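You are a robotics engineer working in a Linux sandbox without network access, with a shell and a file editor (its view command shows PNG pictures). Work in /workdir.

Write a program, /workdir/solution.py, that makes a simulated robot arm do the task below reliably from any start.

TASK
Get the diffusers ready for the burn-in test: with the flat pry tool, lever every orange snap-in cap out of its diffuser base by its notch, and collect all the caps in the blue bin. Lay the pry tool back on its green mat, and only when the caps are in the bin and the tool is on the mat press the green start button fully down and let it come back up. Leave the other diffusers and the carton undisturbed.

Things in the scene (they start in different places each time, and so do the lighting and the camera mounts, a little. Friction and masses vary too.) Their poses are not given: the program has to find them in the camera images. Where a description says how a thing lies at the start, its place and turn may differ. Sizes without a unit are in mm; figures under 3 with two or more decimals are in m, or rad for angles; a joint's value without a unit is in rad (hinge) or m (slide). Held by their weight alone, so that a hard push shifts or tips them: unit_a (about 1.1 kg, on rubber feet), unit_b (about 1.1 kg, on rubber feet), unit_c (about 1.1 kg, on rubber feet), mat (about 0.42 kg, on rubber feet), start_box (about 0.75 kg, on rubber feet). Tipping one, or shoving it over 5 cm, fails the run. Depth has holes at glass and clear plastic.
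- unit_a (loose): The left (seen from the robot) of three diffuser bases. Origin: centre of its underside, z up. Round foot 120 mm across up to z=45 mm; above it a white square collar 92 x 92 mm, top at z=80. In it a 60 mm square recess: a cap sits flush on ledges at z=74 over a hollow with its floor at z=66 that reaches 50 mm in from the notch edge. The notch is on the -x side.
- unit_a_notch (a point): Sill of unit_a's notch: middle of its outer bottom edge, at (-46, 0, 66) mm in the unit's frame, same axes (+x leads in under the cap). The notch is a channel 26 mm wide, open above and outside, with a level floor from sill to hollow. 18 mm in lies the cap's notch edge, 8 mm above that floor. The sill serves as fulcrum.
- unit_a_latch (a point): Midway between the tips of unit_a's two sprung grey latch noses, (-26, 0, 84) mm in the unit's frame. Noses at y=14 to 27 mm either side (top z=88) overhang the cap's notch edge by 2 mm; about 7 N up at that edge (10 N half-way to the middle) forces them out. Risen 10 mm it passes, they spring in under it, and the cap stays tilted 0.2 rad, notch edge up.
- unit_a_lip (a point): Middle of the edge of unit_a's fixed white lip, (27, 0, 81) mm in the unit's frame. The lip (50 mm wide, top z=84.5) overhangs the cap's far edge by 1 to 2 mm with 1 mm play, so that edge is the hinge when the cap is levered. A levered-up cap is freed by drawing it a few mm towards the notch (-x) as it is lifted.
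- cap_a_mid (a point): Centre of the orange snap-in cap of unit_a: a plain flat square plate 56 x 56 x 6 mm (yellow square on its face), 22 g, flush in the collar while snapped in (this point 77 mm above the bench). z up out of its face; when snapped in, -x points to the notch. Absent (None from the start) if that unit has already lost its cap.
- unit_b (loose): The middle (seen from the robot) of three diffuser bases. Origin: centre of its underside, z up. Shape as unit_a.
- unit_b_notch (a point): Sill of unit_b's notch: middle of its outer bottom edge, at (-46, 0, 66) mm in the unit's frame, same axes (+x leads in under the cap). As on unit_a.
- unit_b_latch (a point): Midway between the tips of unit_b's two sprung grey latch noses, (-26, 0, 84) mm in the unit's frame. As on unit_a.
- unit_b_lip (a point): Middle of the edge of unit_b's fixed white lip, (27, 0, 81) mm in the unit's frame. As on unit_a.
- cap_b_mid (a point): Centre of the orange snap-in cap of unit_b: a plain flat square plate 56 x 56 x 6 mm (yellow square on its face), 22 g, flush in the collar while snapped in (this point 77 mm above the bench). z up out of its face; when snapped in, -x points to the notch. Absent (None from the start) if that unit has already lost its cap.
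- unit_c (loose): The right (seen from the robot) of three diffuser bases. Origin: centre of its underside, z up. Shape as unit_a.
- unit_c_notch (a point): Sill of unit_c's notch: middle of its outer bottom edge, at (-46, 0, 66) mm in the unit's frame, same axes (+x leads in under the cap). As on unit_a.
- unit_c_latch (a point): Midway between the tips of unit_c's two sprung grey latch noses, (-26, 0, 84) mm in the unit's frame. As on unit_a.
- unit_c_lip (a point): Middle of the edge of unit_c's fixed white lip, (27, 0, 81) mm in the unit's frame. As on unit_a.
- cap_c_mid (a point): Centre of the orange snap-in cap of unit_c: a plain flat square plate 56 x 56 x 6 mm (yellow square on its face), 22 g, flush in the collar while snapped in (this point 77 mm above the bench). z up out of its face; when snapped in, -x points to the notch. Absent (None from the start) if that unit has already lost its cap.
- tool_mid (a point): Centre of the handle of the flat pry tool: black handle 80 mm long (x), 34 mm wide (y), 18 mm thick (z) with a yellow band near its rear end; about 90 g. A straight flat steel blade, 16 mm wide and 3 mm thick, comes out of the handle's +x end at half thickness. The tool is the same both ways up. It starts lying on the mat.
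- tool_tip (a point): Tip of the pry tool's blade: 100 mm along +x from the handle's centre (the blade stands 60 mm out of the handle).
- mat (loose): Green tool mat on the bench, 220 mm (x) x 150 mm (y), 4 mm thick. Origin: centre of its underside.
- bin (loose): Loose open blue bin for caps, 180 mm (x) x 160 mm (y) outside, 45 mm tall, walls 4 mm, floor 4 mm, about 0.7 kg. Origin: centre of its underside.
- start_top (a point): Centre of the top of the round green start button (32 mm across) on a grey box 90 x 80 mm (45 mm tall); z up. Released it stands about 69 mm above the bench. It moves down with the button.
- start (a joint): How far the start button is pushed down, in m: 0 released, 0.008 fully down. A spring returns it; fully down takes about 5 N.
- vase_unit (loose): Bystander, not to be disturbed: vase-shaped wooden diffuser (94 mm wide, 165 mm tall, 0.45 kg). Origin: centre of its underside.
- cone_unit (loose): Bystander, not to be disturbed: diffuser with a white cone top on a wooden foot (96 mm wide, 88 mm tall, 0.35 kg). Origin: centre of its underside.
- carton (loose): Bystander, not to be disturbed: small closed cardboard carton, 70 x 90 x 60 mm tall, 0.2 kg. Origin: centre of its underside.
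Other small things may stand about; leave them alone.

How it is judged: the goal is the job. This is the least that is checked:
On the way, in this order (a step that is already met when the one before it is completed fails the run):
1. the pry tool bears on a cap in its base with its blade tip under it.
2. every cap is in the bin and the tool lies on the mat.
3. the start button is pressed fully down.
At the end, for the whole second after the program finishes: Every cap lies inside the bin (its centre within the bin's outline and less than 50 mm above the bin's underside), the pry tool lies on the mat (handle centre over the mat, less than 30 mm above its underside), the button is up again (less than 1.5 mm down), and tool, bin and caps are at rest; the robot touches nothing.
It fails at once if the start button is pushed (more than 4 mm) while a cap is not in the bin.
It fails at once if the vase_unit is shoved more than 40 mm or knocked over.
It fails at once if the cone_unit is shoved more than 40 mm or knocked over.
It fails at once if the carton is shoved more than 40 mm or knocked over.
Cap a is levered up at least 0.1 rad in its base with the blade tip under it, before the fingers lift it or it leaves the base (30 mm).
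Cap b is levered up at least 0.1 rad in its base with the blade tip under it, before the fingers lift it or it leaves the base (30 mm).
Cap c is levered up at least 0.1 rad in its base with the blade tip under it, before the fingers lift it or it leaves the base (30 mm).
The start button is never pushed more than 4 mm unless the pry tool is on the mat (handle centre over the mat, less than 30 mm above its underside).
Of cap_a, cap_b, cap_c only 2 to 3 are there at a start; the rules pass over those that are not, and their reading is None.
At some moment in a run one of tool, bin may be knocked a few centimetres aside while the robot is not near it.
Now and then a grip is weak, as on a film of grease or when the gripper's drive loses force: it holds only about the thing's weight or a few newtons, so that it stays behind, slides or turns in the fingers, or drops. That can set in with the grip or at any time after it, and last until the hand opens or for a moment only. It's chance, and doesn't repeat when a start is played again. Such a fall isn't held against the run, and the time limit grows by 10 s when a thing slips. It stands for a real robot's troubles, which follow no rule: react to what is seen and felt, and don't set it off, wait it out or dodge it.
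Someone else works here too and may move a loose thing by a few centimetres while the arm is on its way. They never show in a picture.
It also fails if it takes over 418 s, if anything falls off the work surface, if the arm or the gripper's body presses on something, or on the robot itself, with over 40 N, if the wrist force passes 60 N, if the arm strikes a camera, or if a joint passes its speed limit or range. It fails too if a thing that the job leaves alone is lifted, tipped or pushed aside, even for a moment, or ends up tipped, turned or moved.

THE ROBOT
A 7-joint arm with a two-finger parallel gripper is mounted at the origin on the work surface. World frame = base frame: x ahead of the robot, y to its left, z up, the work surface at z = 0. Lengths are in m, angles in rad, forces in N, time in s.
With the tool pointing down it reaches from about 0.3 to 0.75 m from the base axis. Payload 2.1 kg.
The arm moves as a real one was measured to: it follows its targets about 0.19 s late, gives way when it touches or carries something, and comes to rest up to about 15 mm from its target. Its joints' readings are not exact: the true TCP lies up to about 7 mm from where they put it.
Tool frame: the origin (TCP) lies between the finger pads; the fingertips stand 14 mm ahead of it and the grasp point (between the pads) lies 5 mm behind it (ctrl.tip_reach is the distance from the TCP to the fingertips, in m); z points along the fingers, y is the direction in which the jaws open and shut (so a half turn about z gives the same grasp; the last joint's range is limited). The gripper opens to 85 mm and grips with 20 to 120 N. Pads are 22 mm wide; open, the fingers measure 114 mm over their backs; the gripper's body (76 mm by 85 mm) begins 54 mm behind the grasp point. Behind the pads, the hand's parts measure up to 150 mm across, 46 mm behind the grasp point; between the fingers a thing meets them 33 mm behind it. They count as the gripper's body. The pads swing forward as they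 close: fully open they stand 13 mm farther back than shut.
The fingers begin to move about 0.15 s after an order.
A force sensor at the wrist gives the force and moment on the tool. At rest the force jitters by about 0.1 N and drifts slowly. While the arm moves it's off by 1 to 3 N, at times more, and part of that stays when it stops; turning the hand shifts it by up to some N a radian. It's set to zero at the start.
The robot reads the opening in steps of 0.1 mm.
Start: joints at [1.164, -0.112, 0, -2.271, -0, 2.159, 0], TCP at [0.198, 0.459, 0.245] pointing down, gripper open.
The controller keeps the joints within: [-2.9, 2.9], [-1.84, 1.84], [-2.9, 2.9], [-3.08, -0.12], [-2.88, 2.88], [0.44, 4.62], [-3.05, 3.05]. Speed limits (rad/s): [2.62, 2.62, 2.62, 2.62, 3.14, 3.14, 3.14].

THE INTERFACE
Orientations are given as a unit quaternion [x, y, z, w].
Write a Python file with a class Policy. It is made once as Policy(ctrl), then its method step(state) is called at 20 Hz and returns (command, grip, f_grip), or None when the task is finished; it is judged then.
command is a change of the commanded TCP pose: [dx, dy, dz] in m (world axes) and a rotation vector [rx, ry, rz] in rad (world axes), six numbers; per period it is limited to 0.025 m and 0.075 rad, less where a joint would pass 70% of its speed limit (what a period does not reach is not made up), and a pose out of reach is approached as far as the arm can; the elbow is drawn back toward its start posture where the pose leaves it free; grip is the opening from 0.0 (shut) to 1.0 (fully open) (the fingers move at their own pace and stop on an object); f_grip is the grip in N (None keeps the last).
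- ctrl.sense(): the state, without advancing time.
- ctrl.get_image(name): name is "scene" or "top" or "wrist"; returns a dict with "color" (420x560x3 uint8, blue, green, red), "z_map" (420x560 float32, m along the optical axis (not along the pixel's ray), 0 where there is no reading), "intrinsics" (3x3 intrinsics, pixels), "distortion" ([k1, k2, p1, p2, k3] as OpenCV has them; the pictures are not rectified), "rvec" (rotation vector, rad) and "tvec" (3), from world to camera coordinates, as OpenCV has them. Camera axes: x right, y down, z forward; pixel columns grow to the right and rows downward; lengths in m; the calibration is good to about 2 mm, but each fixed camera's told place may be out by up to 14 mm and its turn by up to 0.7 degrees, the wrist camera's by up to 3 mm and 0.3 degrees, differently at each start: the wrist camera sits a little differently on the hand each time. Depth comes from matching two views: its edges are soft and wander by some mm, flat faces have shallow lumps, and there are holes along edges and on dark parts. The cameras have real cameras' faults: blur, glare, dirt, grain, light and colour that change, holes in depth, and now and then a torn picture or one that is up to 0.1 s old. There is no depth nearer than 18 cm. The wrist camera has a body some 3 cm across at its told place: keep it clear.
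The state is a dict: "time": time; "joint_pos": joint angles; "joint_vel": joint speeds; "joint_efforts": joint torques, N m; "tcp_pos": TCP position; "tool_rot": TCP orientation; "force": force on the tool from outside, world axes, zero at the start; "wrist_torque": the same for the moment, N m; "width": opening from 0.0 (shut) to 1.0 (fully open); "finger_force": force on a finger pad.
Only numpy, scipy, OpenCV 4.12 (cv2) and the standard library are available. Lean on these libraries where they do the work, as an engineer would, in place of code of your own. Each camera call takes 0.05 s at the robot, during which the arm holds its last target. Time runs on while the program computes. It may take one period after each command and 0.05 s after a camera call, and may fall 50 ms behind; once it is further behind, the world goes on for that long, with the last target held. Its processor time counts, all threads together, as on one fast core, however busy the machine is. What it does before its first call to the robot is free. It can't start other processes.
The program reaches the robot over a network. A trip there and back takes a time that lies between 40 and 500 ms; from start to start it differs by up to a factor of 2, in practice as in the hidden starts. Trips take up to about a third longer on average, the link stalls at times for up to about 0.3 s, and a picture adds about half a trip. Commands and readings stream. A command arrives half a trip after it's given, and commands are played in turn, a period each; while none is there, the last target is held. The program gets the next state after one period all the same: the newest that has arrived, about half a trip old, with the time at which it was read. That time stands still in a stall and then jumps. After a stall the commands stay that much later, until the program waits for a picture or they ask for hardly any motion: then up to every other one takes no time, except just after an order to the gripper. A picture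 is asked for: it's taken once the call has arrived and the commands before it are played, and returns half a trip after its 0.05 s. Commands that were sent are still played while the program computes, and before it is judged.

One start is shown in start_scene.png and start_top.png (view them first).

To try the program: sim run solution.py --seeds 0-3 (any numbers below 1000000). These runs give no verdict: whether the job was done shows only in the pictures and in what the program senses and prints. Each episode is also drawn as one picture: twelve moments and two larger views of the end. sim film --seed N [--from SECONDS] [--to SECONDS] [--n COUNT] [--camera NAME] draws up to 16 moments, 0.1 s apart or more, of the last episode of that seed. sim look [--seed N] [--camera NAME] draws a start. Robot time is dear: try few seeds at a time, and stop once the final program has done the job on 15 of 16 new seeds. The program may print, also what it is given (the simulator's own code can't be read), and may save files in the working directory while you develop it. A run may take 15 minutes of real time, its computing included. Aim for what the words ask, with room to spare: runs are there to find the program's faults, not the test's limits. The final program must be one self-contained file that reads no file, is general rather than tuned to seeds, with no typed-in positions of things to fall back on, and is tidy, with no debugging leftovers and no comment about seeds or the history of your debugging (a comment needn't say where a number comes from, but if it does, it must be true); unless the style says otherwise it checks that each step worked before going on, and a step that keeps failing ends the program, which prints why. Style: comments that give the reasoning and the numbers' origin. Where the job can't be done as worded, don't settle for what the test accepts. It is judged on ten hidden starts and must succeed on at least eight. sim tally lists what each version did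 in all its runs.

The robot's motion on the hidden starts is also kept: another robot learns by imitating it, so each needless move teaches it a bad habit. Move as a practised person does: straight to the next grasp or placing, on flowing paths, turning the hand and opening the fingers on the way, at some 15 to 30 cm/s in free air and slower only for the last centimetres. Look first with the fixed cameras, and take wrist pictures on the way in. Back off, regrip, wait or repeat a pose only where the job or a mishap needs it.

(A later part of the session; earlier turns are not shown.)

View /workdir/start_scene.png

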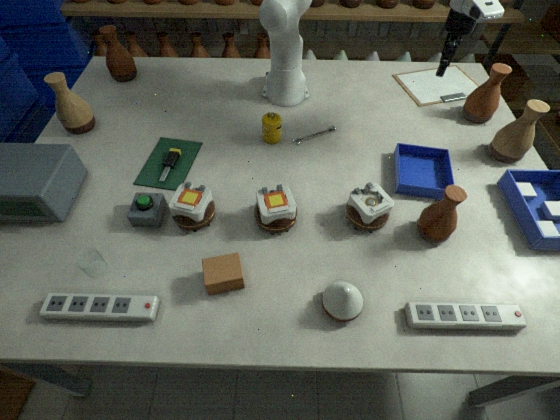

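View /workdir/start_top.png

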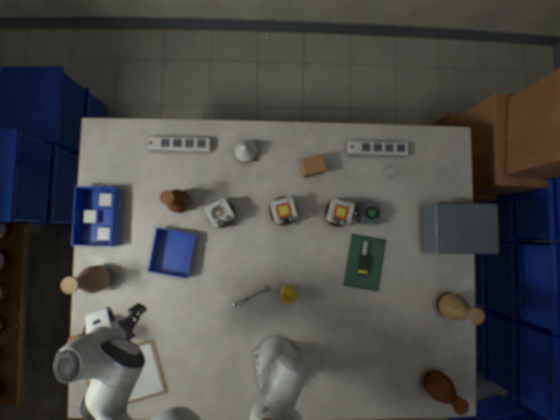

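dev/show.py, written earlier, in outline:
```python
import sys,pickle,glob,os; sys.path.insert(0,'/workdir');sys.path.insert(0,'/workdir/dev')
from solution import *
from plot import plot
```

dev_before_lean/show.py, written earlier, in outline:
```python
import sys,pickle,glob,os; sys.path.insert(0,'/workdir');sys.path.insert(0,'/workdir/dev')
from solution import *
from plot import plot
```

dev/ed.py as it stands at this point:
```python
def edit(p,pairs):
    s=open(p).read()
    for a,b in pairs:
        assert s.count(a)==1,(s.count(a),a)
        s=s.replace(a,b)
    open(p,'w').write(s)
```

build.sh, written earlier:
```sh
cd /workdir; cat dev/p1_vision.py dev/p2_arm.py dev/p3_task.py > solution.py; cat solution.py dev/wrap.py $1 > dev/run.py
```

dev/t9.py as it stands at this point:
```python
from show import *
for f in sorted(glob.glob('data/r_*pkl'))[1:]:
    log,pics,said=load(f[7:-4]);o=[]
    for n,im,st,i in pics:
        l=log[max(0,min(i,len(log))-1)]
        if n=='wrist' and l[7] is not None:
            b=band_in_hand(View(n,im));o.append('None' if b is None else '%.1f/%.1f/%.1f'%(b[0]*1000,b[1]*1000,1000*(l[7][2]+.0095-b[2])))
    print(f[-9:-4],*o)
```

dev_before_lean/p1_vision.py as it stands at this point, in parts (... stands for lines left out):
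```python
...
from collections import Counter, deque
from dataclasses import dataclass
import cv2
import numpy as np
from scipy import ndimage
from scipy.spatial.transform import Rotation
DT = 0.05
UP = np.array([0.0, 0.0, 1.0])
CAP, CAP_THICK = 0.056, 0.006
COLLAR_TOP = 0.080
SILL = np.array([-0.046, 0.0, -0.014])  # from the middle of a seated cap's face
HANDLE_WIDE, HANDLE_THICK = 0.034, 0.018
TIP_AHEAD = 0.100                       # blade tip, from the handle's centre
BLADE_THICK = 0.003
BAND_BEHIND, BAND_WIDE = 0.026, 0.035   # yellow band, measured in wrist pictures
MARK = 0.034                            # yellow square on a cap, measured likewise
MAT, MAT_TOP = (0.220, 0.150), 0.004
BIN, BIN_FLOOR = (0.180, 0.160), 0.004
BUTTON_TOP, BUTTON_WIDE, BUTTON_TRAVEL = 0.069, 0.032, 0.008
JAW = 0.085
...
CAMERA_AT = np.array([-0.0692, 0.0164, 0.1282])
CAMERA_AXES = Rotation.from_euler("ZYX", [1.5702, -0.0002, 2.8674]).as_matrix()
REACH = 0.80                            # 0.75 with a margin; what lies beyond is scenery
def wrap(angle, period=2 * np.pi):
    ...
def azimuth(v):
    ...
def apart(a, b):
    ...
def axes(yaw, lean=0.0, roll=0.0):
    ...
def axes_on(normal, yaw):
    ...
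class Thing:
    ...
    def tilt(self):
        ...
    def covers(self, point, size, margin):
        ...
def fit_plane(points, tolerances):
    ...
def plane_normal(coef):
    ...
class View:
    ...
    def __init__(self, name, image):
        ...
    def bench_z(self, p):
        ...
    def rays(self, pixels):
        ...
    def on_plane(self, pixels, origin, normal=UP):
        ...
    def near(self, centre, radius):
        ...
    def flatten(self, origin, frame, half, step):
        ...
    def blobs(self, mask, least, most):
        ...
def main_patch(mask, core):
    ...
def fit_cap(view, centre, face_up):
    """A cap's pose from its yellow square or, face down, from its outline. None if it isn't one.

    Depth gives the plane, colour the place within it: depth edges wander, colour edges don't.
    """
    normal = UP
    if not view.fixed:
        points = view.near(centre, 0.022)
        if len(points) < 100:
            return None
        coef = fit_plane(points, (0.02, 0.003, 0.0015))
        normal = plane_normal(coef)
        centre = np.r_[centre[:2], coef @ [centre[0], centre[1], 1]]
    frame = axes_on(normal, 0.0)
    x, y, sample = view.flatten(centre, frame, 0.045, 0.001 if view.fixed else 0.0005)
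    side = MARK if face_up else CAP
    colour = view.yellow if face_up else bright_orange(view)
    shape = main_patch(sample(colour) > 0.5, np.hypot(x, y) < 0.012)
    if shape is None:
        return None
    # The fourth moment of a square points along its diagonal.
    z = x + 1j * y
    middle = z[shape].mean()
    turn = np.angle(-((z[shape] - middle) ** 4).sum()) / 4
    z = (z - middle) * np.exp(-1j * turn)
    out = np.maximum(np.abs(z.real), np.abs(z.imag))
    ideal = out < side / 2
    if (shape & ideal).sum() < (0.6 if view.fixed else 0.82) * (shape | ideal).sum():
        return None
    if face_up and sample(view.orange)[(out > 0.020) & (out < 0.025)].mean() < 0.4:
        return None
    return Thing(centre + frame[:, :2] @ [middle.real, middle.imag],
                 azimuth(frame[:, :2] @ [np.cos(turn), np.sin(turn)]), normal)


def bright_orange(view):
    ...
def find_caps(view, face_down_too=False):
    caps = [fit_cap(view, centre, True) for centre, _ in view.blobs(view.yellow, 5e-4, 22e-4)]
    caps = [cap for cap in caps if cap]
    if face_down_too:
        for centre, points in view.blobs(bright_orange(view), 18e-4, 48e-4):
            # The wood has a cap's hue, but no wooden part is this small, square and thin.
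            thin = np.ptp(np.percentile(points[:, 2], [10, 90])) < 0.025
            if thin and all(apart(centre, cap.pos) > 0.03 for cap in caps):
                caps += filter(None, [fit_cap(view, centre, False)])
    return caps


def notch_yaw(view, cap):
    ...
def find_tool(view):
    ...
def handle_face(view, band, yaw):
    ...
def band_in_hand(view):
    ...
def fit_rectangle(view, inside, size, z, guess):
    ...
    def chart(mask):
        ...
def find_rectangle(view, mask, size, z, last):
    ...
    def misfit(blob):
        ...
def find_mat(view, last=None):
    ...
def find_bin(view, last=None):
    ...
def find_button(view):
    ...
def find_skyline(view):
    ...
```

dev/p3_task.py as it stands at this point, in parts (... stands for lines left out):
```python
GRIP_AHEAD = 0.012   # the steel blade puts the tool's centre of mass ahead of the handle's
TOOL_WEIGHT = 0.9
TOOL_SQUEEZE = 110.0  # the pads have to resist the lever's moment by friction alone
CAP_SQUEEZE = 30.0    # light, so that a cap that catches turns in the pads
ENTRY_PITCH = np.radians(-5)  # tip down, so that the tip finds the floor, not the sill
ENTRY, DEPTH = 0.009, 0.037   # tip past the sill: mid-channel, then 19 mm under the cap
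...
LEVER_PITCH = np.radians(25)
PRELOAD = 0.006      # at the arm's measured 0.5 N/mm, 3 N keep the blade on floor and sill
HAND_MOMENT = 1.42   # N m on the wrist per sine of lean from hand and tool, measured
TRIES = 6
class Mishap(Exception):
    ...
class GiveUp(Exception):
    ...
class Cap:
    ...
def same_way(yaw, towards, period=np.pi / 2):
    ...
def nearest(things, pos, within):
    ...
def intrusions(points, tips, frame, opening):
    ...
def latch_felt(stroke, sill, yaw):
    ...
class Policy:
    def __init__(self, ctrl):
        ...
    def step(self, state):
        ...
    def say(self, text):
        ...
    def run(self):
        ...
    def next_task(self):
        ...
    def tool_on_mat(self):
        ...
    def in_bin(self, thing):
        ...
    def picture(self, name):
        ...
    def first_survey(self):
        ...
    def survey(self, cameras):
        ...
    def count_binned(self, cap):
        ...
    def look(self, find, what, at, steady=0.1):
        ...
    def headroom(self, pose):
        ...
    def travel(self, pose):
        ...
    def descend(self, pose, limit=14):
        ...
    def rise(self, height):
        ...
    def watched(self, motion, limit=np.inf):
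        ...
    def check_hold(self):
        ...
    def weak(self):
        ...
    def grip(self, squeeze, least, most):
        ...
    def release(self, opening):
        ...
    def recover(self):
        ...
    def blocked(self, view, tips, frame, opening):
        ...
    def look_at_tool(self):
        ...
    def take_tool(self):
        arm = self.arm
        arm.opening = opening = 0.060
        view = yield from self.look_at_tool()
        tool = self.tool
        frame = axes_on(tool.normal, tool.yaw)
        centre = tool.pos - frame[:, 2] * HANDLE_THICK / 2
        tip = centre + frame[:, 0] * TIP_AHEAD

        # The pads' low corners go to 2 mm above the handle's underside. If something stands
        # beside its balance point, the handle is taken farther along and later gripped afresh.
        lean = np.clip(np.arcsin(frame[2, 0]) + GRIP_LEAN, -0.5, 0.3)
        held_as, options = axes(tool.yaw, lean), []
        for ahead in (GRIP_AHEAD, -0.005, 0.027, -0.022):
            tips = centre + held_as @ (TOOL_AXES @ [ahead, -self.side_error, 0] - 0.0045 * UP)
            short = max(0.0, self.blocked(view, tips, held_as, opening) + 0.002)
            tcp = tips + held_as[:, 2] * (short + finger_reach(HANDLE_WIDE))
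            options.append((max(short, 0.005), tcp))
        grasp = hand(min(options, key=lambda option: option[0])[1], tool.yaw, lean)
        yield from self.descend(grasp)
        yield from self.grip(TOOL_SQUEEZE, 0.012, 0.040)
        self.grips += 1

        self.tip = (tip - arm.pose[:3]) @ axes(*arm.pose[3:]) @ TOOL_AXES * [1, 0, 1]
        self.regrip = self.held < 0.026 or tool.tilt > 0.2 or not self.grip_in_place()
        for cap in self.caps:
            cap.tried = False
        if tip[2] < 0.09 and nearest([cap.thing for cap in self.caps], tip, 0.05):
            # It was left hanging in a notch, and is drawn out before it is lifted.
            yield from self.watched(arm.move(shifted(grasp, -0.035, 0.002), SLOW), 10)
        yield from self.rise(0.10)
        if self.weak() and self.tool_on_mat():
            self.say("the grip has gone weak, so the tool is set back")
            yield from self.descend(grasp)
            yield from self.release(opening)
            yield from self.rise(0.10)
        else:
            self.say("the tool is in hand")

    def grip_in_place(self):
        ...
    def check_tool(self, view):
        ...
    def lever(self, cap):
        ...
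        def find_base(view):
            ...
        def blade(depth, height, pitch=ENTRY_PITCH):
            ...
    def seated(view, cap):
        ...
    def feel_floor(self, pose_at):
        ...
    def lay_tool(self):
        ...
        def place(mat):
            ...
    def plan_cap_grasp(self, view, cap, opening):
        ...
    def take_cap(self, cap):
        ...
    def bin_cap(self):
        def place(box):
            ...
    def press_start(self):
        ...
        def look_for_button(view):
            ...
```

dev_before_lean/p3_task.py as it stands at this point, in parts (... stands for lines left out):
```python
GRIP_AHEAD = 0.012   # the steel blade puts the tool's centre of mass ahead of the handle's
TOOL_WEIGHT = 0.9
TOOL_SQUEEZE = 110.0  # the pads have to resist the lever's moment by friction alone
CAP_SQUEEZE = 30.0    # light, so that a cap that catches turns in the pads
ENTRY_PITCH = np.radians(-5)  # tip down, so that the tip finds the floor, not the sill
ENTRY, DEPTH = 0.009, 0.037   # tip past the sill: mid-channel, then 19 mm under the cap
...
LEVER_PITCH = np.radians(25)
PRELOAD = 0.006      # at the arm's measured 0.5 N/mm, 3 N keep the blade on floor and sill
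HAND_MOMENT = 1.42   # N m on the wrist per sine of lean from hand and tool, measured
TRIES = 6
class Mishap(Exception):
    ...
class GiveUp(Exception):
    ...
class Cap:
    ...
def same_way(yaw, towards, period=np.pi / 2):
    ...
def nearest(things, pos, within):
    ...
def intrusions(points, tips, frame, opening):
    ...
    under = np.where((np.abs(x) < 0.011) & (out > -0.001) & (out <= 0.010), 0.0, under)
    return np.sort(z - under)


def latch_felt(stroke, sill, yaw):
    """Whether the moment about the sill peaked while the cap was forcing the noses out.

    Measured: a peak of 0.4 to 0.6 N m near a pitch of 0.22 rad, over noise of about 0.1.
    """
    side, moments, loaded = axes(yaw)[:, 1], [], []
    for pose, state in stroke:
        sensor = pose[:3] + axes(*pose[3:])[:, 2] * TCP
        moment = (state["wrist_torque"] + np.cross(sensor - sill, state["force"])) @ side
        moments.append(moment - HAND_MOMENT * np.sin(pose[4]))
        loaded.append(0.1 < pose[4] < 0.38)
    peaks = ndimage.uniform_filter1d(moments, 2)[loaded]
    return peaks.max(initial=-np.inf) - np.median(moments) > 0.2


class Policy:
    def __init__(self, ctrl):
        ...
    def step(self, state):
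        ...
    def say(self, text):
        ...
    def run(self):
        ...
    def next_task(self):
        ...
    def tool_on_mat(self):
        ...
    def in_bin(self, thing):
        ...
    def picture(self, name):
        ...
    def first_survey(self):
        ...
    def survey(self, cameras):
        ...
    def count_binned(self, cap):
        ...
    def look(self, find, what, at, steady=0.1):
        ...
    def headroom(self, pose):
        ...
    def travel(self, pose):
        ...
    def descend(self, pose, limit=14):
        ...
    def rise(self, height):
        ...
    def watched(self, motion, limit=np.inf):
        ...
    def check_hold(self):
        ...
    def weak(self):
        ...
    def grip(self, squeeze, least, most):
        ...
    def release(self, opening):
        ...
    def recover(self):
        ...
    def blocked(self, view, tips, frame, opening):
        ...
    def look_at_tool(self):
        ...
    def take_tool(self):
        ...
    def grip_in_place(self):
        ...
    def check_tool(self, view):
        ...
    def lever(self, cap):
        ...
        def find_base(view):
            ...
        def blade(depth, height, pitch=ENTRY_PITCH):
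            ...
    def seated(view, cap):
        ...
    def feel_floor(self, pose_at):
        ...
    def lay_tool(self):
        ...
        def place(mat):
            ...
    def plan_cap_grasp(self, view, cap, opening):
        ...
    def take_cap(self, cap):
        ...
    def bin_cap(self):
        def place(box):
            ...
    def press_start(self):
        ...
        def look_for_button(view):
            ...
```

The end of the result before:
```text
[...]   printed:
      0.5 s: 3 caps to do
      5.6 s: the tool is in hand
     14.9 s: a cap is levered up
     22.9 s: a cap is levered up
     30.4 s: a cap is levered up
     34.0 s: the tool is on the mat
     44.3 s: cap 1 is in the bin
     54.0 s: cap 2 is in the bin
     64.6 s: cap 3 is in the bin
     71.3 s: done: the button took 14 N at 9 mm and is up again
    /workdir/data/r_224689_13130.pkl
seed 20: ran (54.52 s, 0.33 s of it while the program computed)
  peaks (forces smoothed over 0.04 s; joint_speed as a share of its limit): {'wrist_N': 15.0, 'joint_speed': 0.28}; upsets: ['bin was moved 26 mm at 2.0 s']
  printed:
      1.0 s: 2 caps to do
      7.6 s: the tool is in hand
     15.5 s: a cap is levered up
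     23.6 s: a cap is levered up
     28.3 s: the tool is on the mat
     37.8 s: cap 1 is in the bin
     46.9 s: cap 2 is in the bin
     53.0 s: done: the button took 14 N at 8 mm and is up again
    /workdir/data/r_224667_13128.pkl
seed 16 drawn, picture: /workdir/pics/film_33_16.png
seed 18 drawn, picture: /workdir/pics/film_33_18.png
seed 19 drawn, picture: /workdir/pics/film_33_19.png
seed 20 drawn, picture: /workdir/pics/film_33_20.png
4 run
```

```bash
cd /workdir && cat > dev/t15.py <<'E'
from show import *
# per lever stroke: floor error, moment peak, forces; per picture: band
for id_ in sys.argv[1:]:
    log,pics,said=load(id_);o=[]
    for n,im,st,i in pics:
        l=log[max(0,min(i,len(log))-1)]
        if n=='wrist' and l[7] is not None:
            b=band_in_hand(View(n,im));o.append('None' if b is None else '%.1f/%.1f/%.1f'%(b[0]*1000,b[1]*1000,1000*(l[7][2]+.0095-b[2])))
    print(id_,len(pics),'pics; band',*o)
    for i,s in said:
        if 'levered' in s or 'latch' in s:
            L=log[i-85:i]; P=np.array([l[2] for l in L]); k=np.flatnonzero((P[:,4]-GRIP_LEAN>-0.07))[0]
            tip=P[k,:3]+axes(*P[k,3:])@TOOL_AXES@L[k][7]; yaw=P[k,3]; sill=tip-axes(yaw)[:,0]*DEPTH
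            m=[(l[0]['wrist_torque']+np.cross(l[2][:3]+axes(*l[2][3:])[:,2]*TCP-sill,l[0]['force']))@axes(yaw)[:,1]-HAND_MOMENT*np.sin(l[2][4]) for l in L]
            m=ndimage.uniform_filter1d(m,2)-np.median(m); j=m.argmax(); F=np.array([l[0]['force']@axes(yaw) for l in L])
            # cap pose from the last picture
            n,im,st,ii=[p for p in pics if p[3]<i][-1]; v=View(n,im); c=nearest(find_caps(v),tip,.06)
            print('   peak %.2f at pitch %.2f, max pitch %.2f, F range'%(m[j],P[j,4]-GRIP_LEAN,P[:,4].max()-GRIP_LEAN),np.round(F.min(0),1),np.round(F.max(0),1),'tip-sill mm',np.round((tip-c.pos-axes(yaw)@SILL)@axes(yaw)*1000,1))
    q=np.array([l[0]['joint_pos'] for l in log]); print('   min sv %.2f'%min(np.linalg.svd(kinematics(x)[2])[1][-1] for x in q[::3]))
E
python3 dev/t15.py 13125 13126 13130 13128; python3 dev/show.py 13125 0 36
```

View /workdir/pics/a.png

View /workdir/pics/b.png

```text
13125 17 pics; band -42.1/0.2/0.1 -42.2/0.1/1.6 -42.0/0.1/1.5 -42.1/0.2/1.7 -42.0/-0.2/0.8 -42.0/-0.1/0.2
   peak 0.49 at pitch 0.23, max pitch 0.43, F range [-2.8 -0.7 -1.3] [1. 1. 4.] tip-sill mm [36.2  0.5  0.1]
   peak 0.54 at pitch 0.24, max pitch 0.43, F range [-2.7 -0.4 -1.4] [0.4 1.  5.5] tip-sill mm [35.9 -1.  -0.1]
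   peak 0.61 at pitch 0.24, max pitch 0.43, F range [-3.  -0.2 -1.4] [0.8 1.5 5.4] tip-sill mm [36.1 -1.   0.1]
   min sv 0.12
13126 16 pics; band -41.1/1.1/-2.1 -41.2/1.1/-0.2 -41.2/1.1/-0.8 -41.2/1.1/-1.9
   peak 0.55 at pitch 0.25, max pitch 0.43, F range [-1.7 -0.5 -1.7] [1.  1.5 5.6] tip-sill mm [36.1 -0.4  0.4]
   peak 0.64 at pitch 0.24, max pitch 0.44, F range [-1.8 -0.7 -1.4] [1.5 1.2 5.7] tip-sill mm [36.2 -1.1  0.1]
   peak 0.65 at pitch 0.25, max pitch 0.44, F range [-2.2 -0.6 -2. ] [1.5 1.1 6.3] tip-sill mm [35.8 -1.1  0.2]
   min sv 0.15
13130 15 pics; band -41.8/-0.9/3.0 -41.7/-0.7/2.0 -41.6/-0.7/1.2 -41.6/-0.7/0.1
   peak 0.64 at pitch 0.24, max pitch 0.43, F range [-2.1 -0.5 -1.6] [0.3 1.1 5. ] tip-sill mm [35.9  1.2  1. ]
   peak 0.58 at pitch 0.25, max pitch 0.43, F range [-1.9 -0.6 -1.4] [0.4 1.1 5.1] tip-sill mm [35.3 -0.2  1.4]
   peak 0.62 at pitch 0.24, max pitch 0.43, F range [-2.2 -0.5 -1.8] [1.  1.2 5.8] tip-sill mm [38.2 -0.7  1. ]
   min sv 0.14
13128 13 pics; band -41.5/0.4/-3.0 -41.3/0.5/-2.2 -41.4/0.5/-4.2
   peak 0.63 at pitch 0.26, max pitch 0.43, F range [-1.5 -0.6 -1.3] [1.2 0.8 5.1] tip-sill mm [35.8 -0.4 -0. ]
   peak 0.79 at pitch 0.25, max pitch 0.43, F range [-1.9 -0.6 -1.8] [0.9 1.2 5.6] tip-sill mm [36.1 -1.8  0. ]
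   min sv 0.15
```

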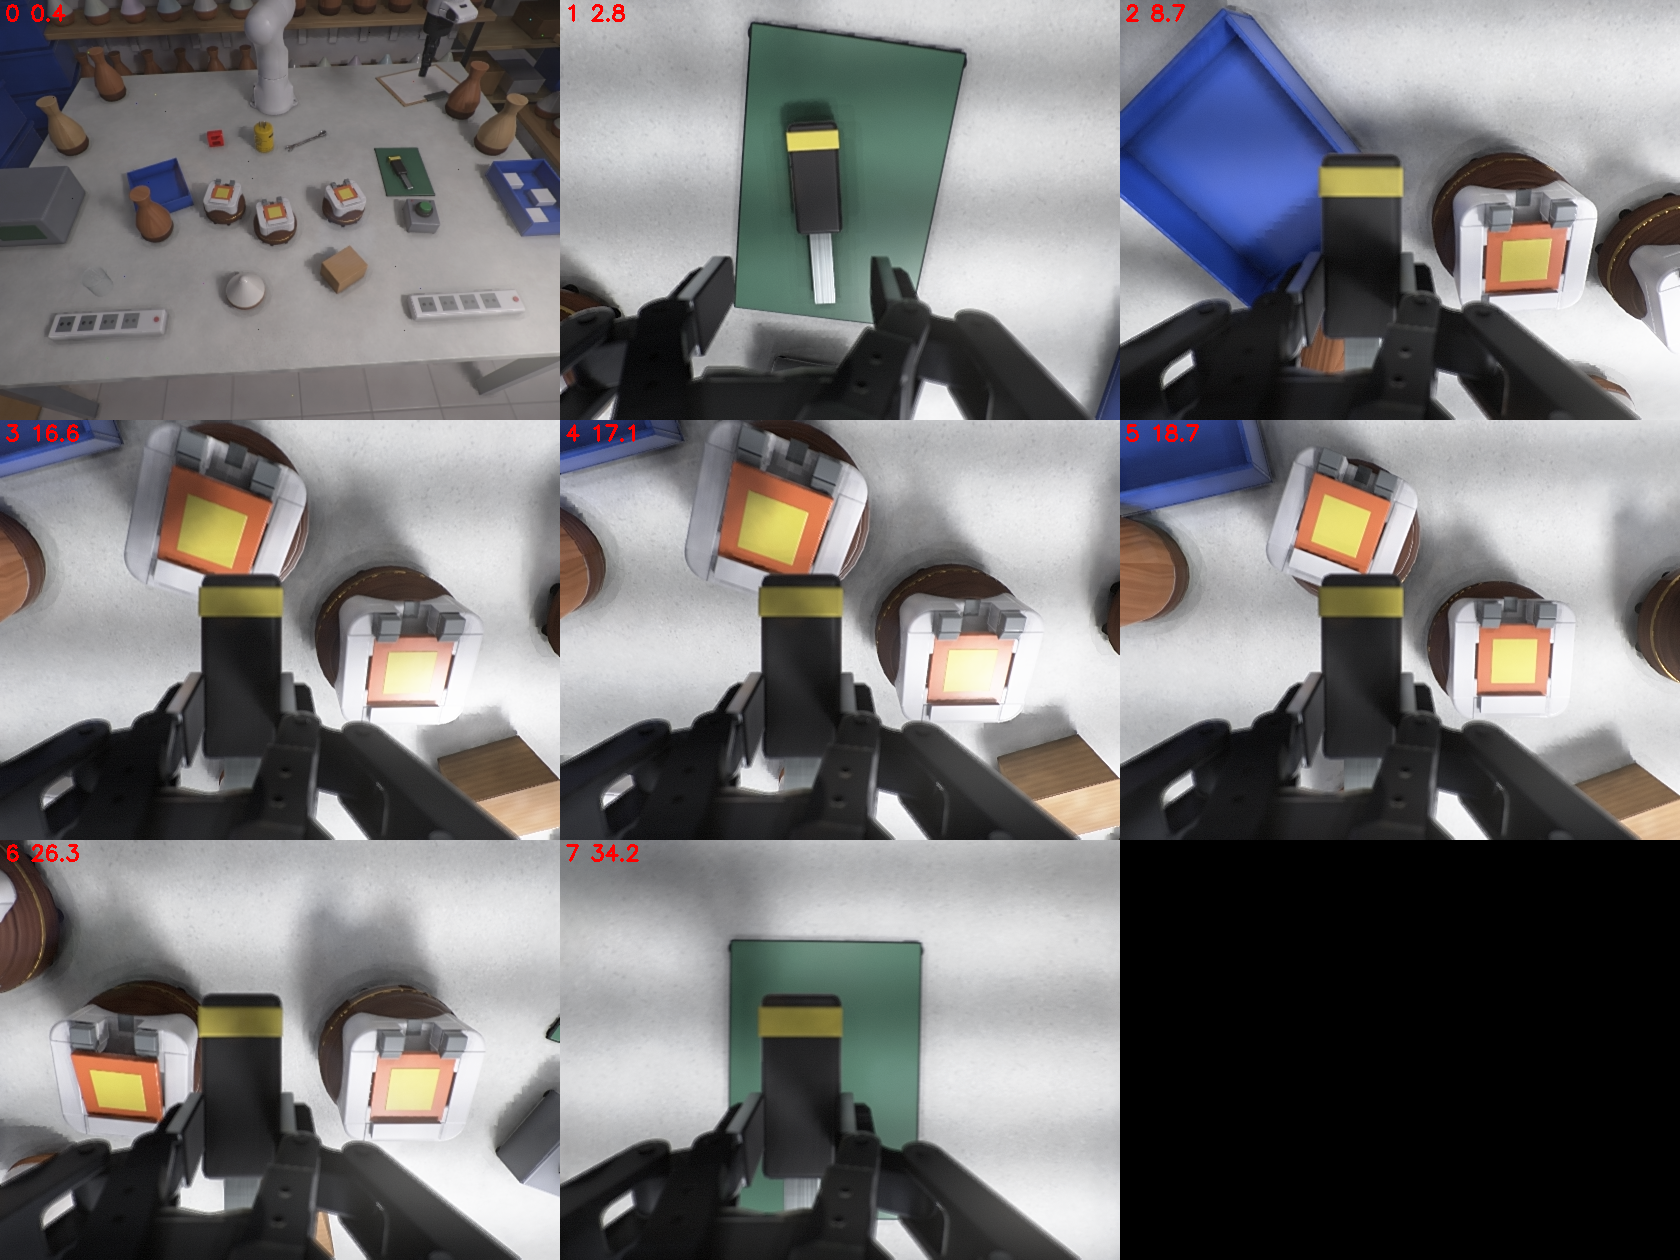

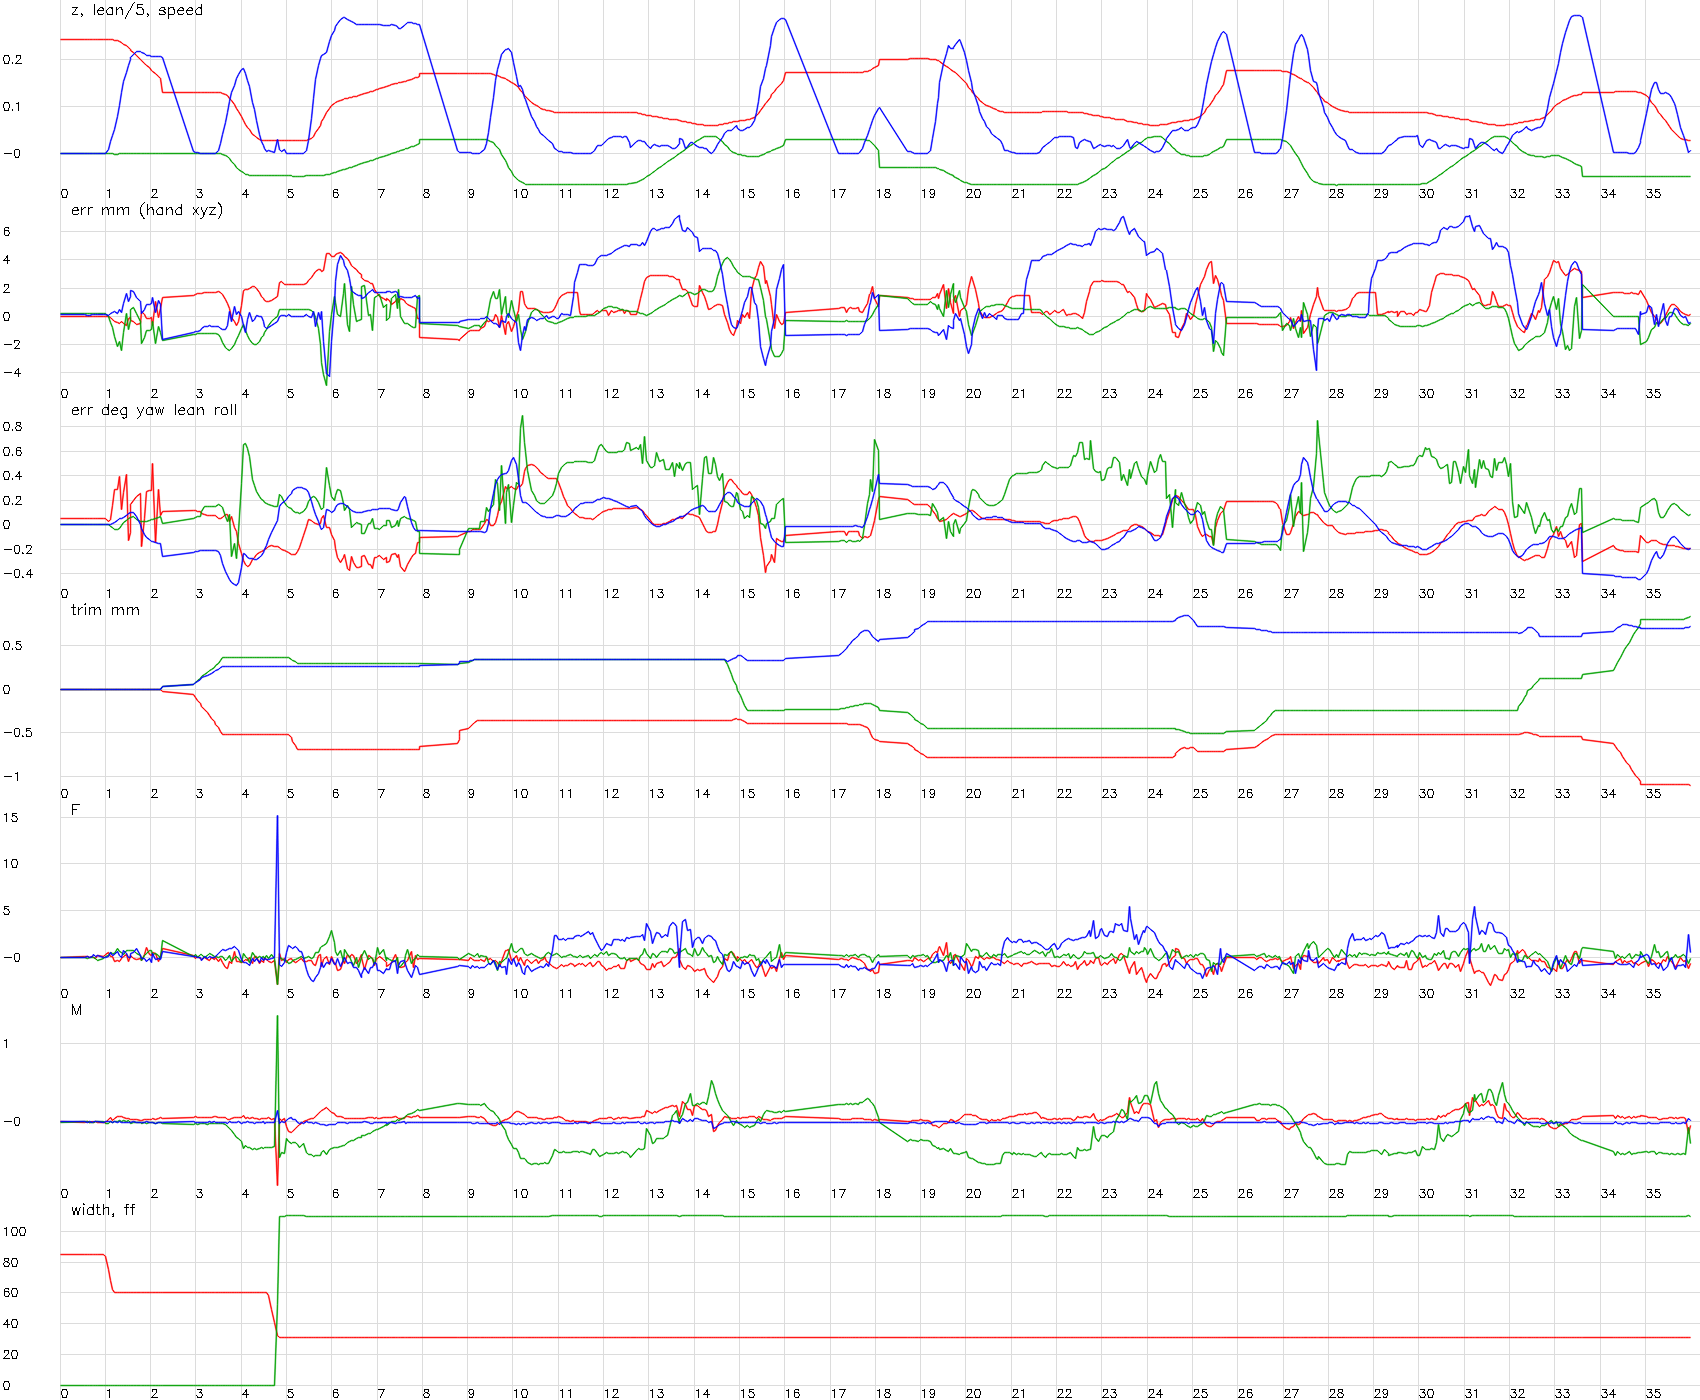

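```bash
cd /workdir && cat > dev/t16.py <<'E'
from show import *
rows=[]
for id_,ks in (('13125',(3,4)),('6894',(3,6,7))):
    log,pics,said=load(id_)
    for k in ks:
        v=View(*pics[k][:2]); c=pics[k][1]['color']
        m=np.zeros_like(c); m[v.yellow]=(0,255,255); m[v.orange]=(0,100,255)
        h=cv2.applyColorMap(np.clip(((v.hue+20)%360)*2.5,0,255).astype('u1'),cv2.COLORMAP_JET)
        s=cv2.applyColorMap(np.clip(v.sat*600,0,255).astype('u1'),cv2.COLORMAP_JET)
        d=cv2.applyColorMap(np.clip(np.nan_to_num(v.height)*2500,0,255).astype('u1'),cv2.COLORMAP_JET)
        rows.append(cv2.resize(np.hstack([x[180:310,340:490] for x in (c,m,h,s,d)]),None,fx=2,fy=2))
        print(id_,k,[(np.round(t.pos,4),round(t.yaw,3)) for t in find_caps(v)])
    print([(np.round(t.pos,4),round(t.yaw,3)) for t in find_caps(View(*pics[5][:2]))])
print([(np.round(t.pos,4),round(t.yaw,3)) for t in find_caps(View(*pics[8][:2]))])
cv2.imwrite('pics/a.png',np.vstack(rows))
E
python3 dev/t16.py
```

View /workdir/pics/a.png

```text
13125 3 [(array([ 0.5273, -0.1663,  0.0919]), np.float64(-0.201))]
13125 4 [(array([ 0.5272, -0.1663,  0.0919]), np.float64(-0.204))]
[(array([ 0.5275, -0.168 ,  0.0927]), np.float64(-0.205)), (array([ 0.6042, -0.0259,  0.0863]), np.float64(0.15))]
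6894 3 []
6894 6 [(array([ 0.6047, -0.0204,  0.0921]), np.float64(0.17))]
6894 7 [(array([ 0.605 , -0.0204,  0.0919]), np.float64(0.164))]
[(array([ 0.5273, -0.1682,  0.0922]), np.float64(-0.198)), (array([ 0.6035, -0.0244,  0.0863]), np.float64(0.14))]
[(array([ 0.6056, -0.0234,  0.0927]), np.float64(0.148)), (array([0.5529, 0.1745, 0.0858]), np.float64(0.27))]
```

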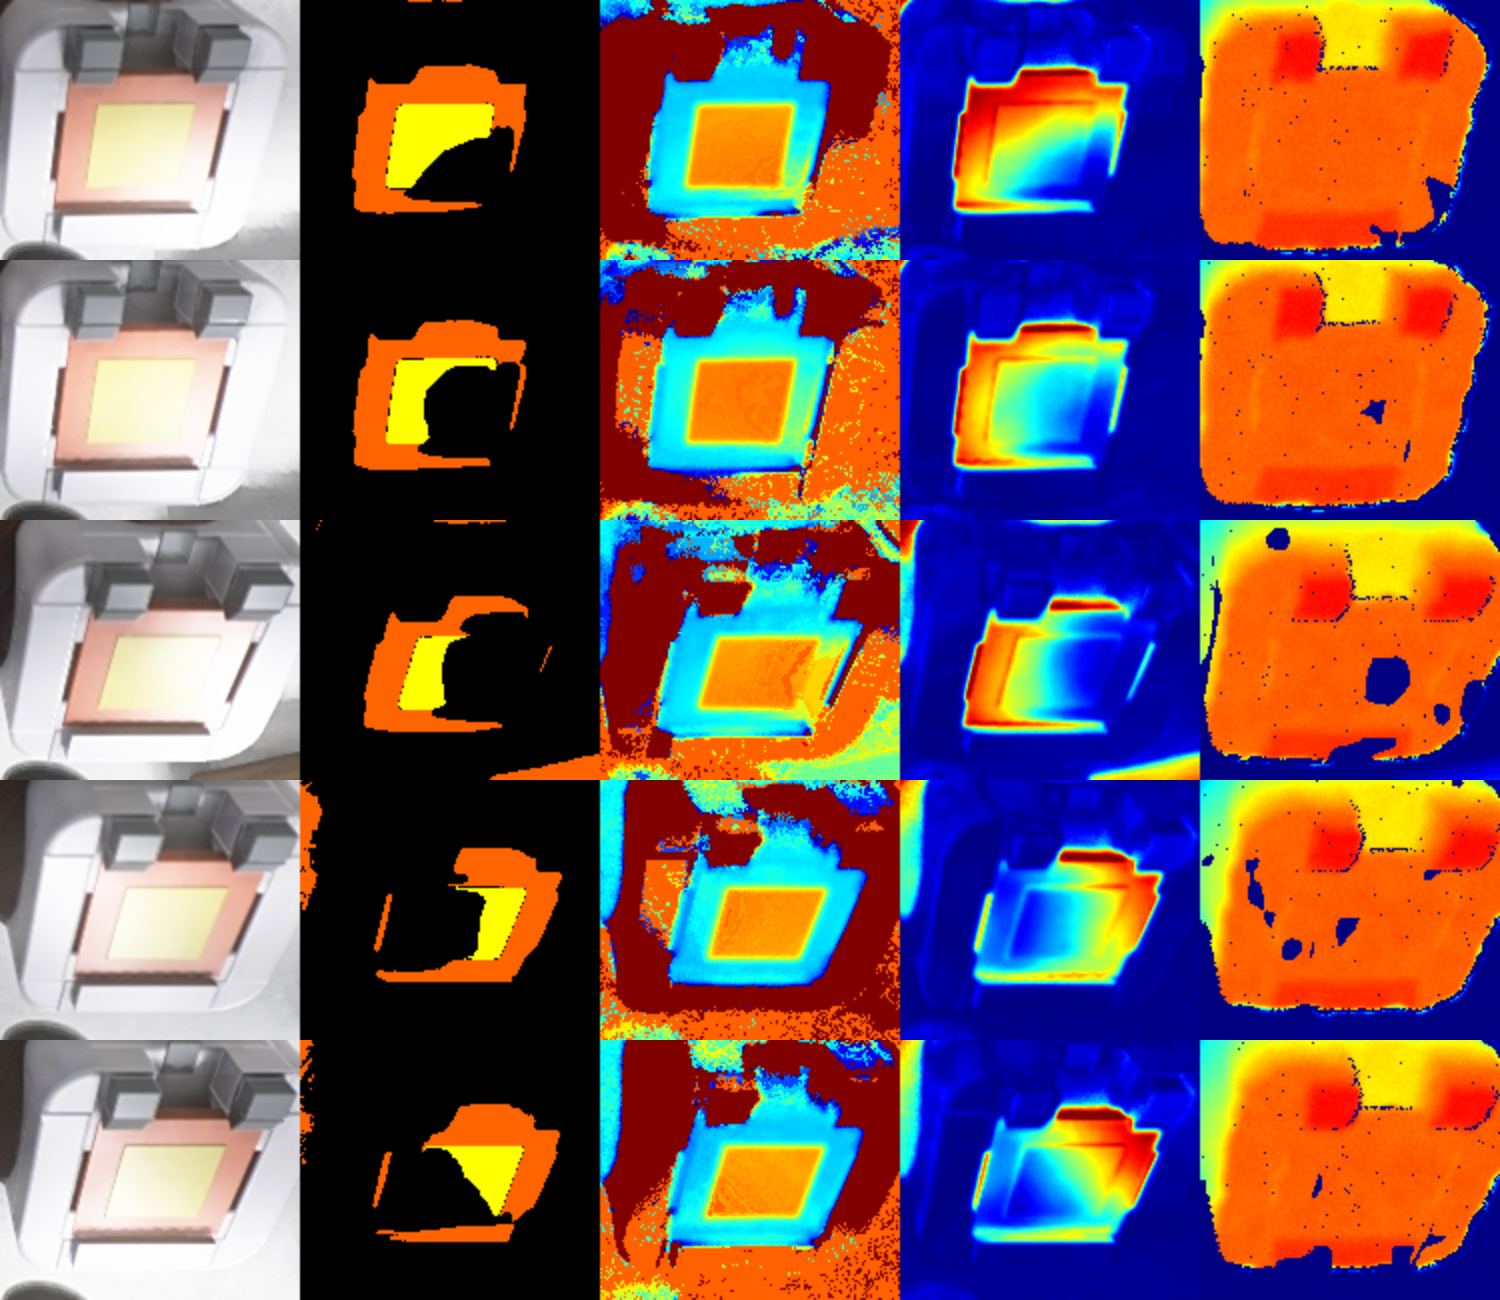

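```bash
cd /workdir && cat > dev/t17.py <<'E'
from show import *
import time
from multiprocessing import Pool
def one(f):
    log,pics,said=load(f[7:-4]);out={}
    for k,(n,im,st,i) in enumerate(pics):
        v=View(n,im);t=time.process_time();c=find_caps(v,True);t=time.process_time()-t
        out[f[-9:-4],k,n]=([(x.pos,x.yaw,x.tilt) for x in c],t)
    return out
if __name__=='__main__':
    R={}
    with Pool(4) as P:
        for o in P.map(one,sorted(glob.glob('data/r_*pkl'))[1:]): R.update(o)
    pickle.dump(R,open('data/caps_%s.p'%sys.argv[1],'wb'))
    if sys.argv[1]!='old':
        O=pickle.load(open('data/caps_old.p','rb'));d=[]
        for k in O:
            a,b=O[k][0],R[k][0]
            for x in a:
                m=[y for y in b if apart(x[0],y[0])<.02]
                if not m: print('lost',k,x)
                else:
                    e=np.linalg.norm(x[0]-m[0][0])*1000;d.append(e)
                    if e>0.8 or abs(x[2]-m[0][2])>.02: print('moved',k,x,m[0])
            for y in b:
                if not [x for x in a if apart(x[0],y[0])<.02]: print('new',k,y)
        print(len(d),np.percentile(d,[50,95,100]),'time',[np.percentile([r[1] for r in X.values()],[50,95,100]) for X in (O,R)])
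E
python3 dev/t17.py old; python3 - <<'E'
import sys; sys.path.insert(0,'dev')
from ed import edit
edit('dev/p1_vision.py',[
('''    colour = view.yellow if face_up else bright_orange(view)
''','''    colour = view.yellow if face_up else bright_orange(view)
    if face_up and not view.fixed:
        # Under glare the square's hue stays near 57, clear of the orange's 20 to 45.
        colour = colour | (np.abs(view.hue - 60) < 11) & (view.sat > 0.04)
'''),
("(out < 0.025)].mean() < 0.4:","(out < 0.025)].mean() < (0.4 if view.fixed else 0.2):"),
('''    caps = [fit_cap(view, centre, True) for centre, _ in view.blobs(view.yellow, 5e-4, 22e-4)]
    caps = [cap for cap in caps if cap]
''','''    caps = []
    for centre, _ in view.blobs(view.yellow, 5e-4 if view.fixed else 2e-4, 22e-4):
        cap = fit_cap(view, centre, True)
        if cap and apart(cap.pos, centre) > 0.003:  # glare had hidden part of the square
            cap = fit_cap(view, cap.pos, True)
        if cap and all(apart(cap.pos, other.pos) > 0.01 for other in caps):
            caps.append(cap)
'''),
])
edit('dev/p3_task.py',[
('''            tips = centre + held_as @ (TOOL_AXES @ [ahead, -self.side_error, 0] - 0.0045 * UP)
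            short = max(0.0, self.blocked(view, tips, held_as, opening) + 0.002)
            tcp = tips + held_as[:, 2] * (short + finger_reach(HANDLE_WIDE))
            options.append((max(short, 0.005), tcp))
''','''            tcp = centre + held_as @ TOOL_AXES @ [ahead, -self.side_error, 0.008]
            tips = tcp - held_as[:, 2] * finger_reach(HANDLE_WIDE)
            short = max(0.0, self.blocked(view, tips, held_as, opening) + 0.002)
            options.append((max(short, 0.005), tcp + held_as[:, 2] * short))
'''),
("Measured: a peak of 0.4 to 0.6 N m near a pitch of 0.22 rad","Measured: a peak of 0.4 to 0.8 N m near a pitch of 0.24 rad"),
])
E
sh dev/build.sh; python3 dev/t17.py new
```

```text
new ('20388', 14, 'wrist') (array([0.4519, 0.4226, 0.0938]), np.float64(-0.27924598875258005), 0.22890545375734275)
lost ('29785', 7, 'wrist') (array([ 0.6119, -0.2185,  0.0897]), np.float64(-0.4313217762417411), 0.19116444605143787)
new ('_6894', 6, 'wrist') (array([0.5509, 0.1778, 0.086 ]), np.float64(0.2541661646861126), 0.009984269605388838)
new ('_6894', 7, 'wrist') (array([0.5504, 0.178 , 0.0859]), np.float64(0.3046731336203725), 0.008664771129539563)
new ('13125', 3, 'wrist') (array([ 0.6036, -0.0239,  0.0861]), np.float64(0.14916999613860502), 0.011963583779881087)
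new ('13125', 4, 'wrist') (array([ 0.6033, -0.0241,  0.0861]), np.float64(0.17396588666363255), 0.010535335680085772)
406 [0.     0.     0.1613] time [array([0.0081, 0.0167, 0.05  ]), array([0.008 , 0.0175, 0.0492])]
```

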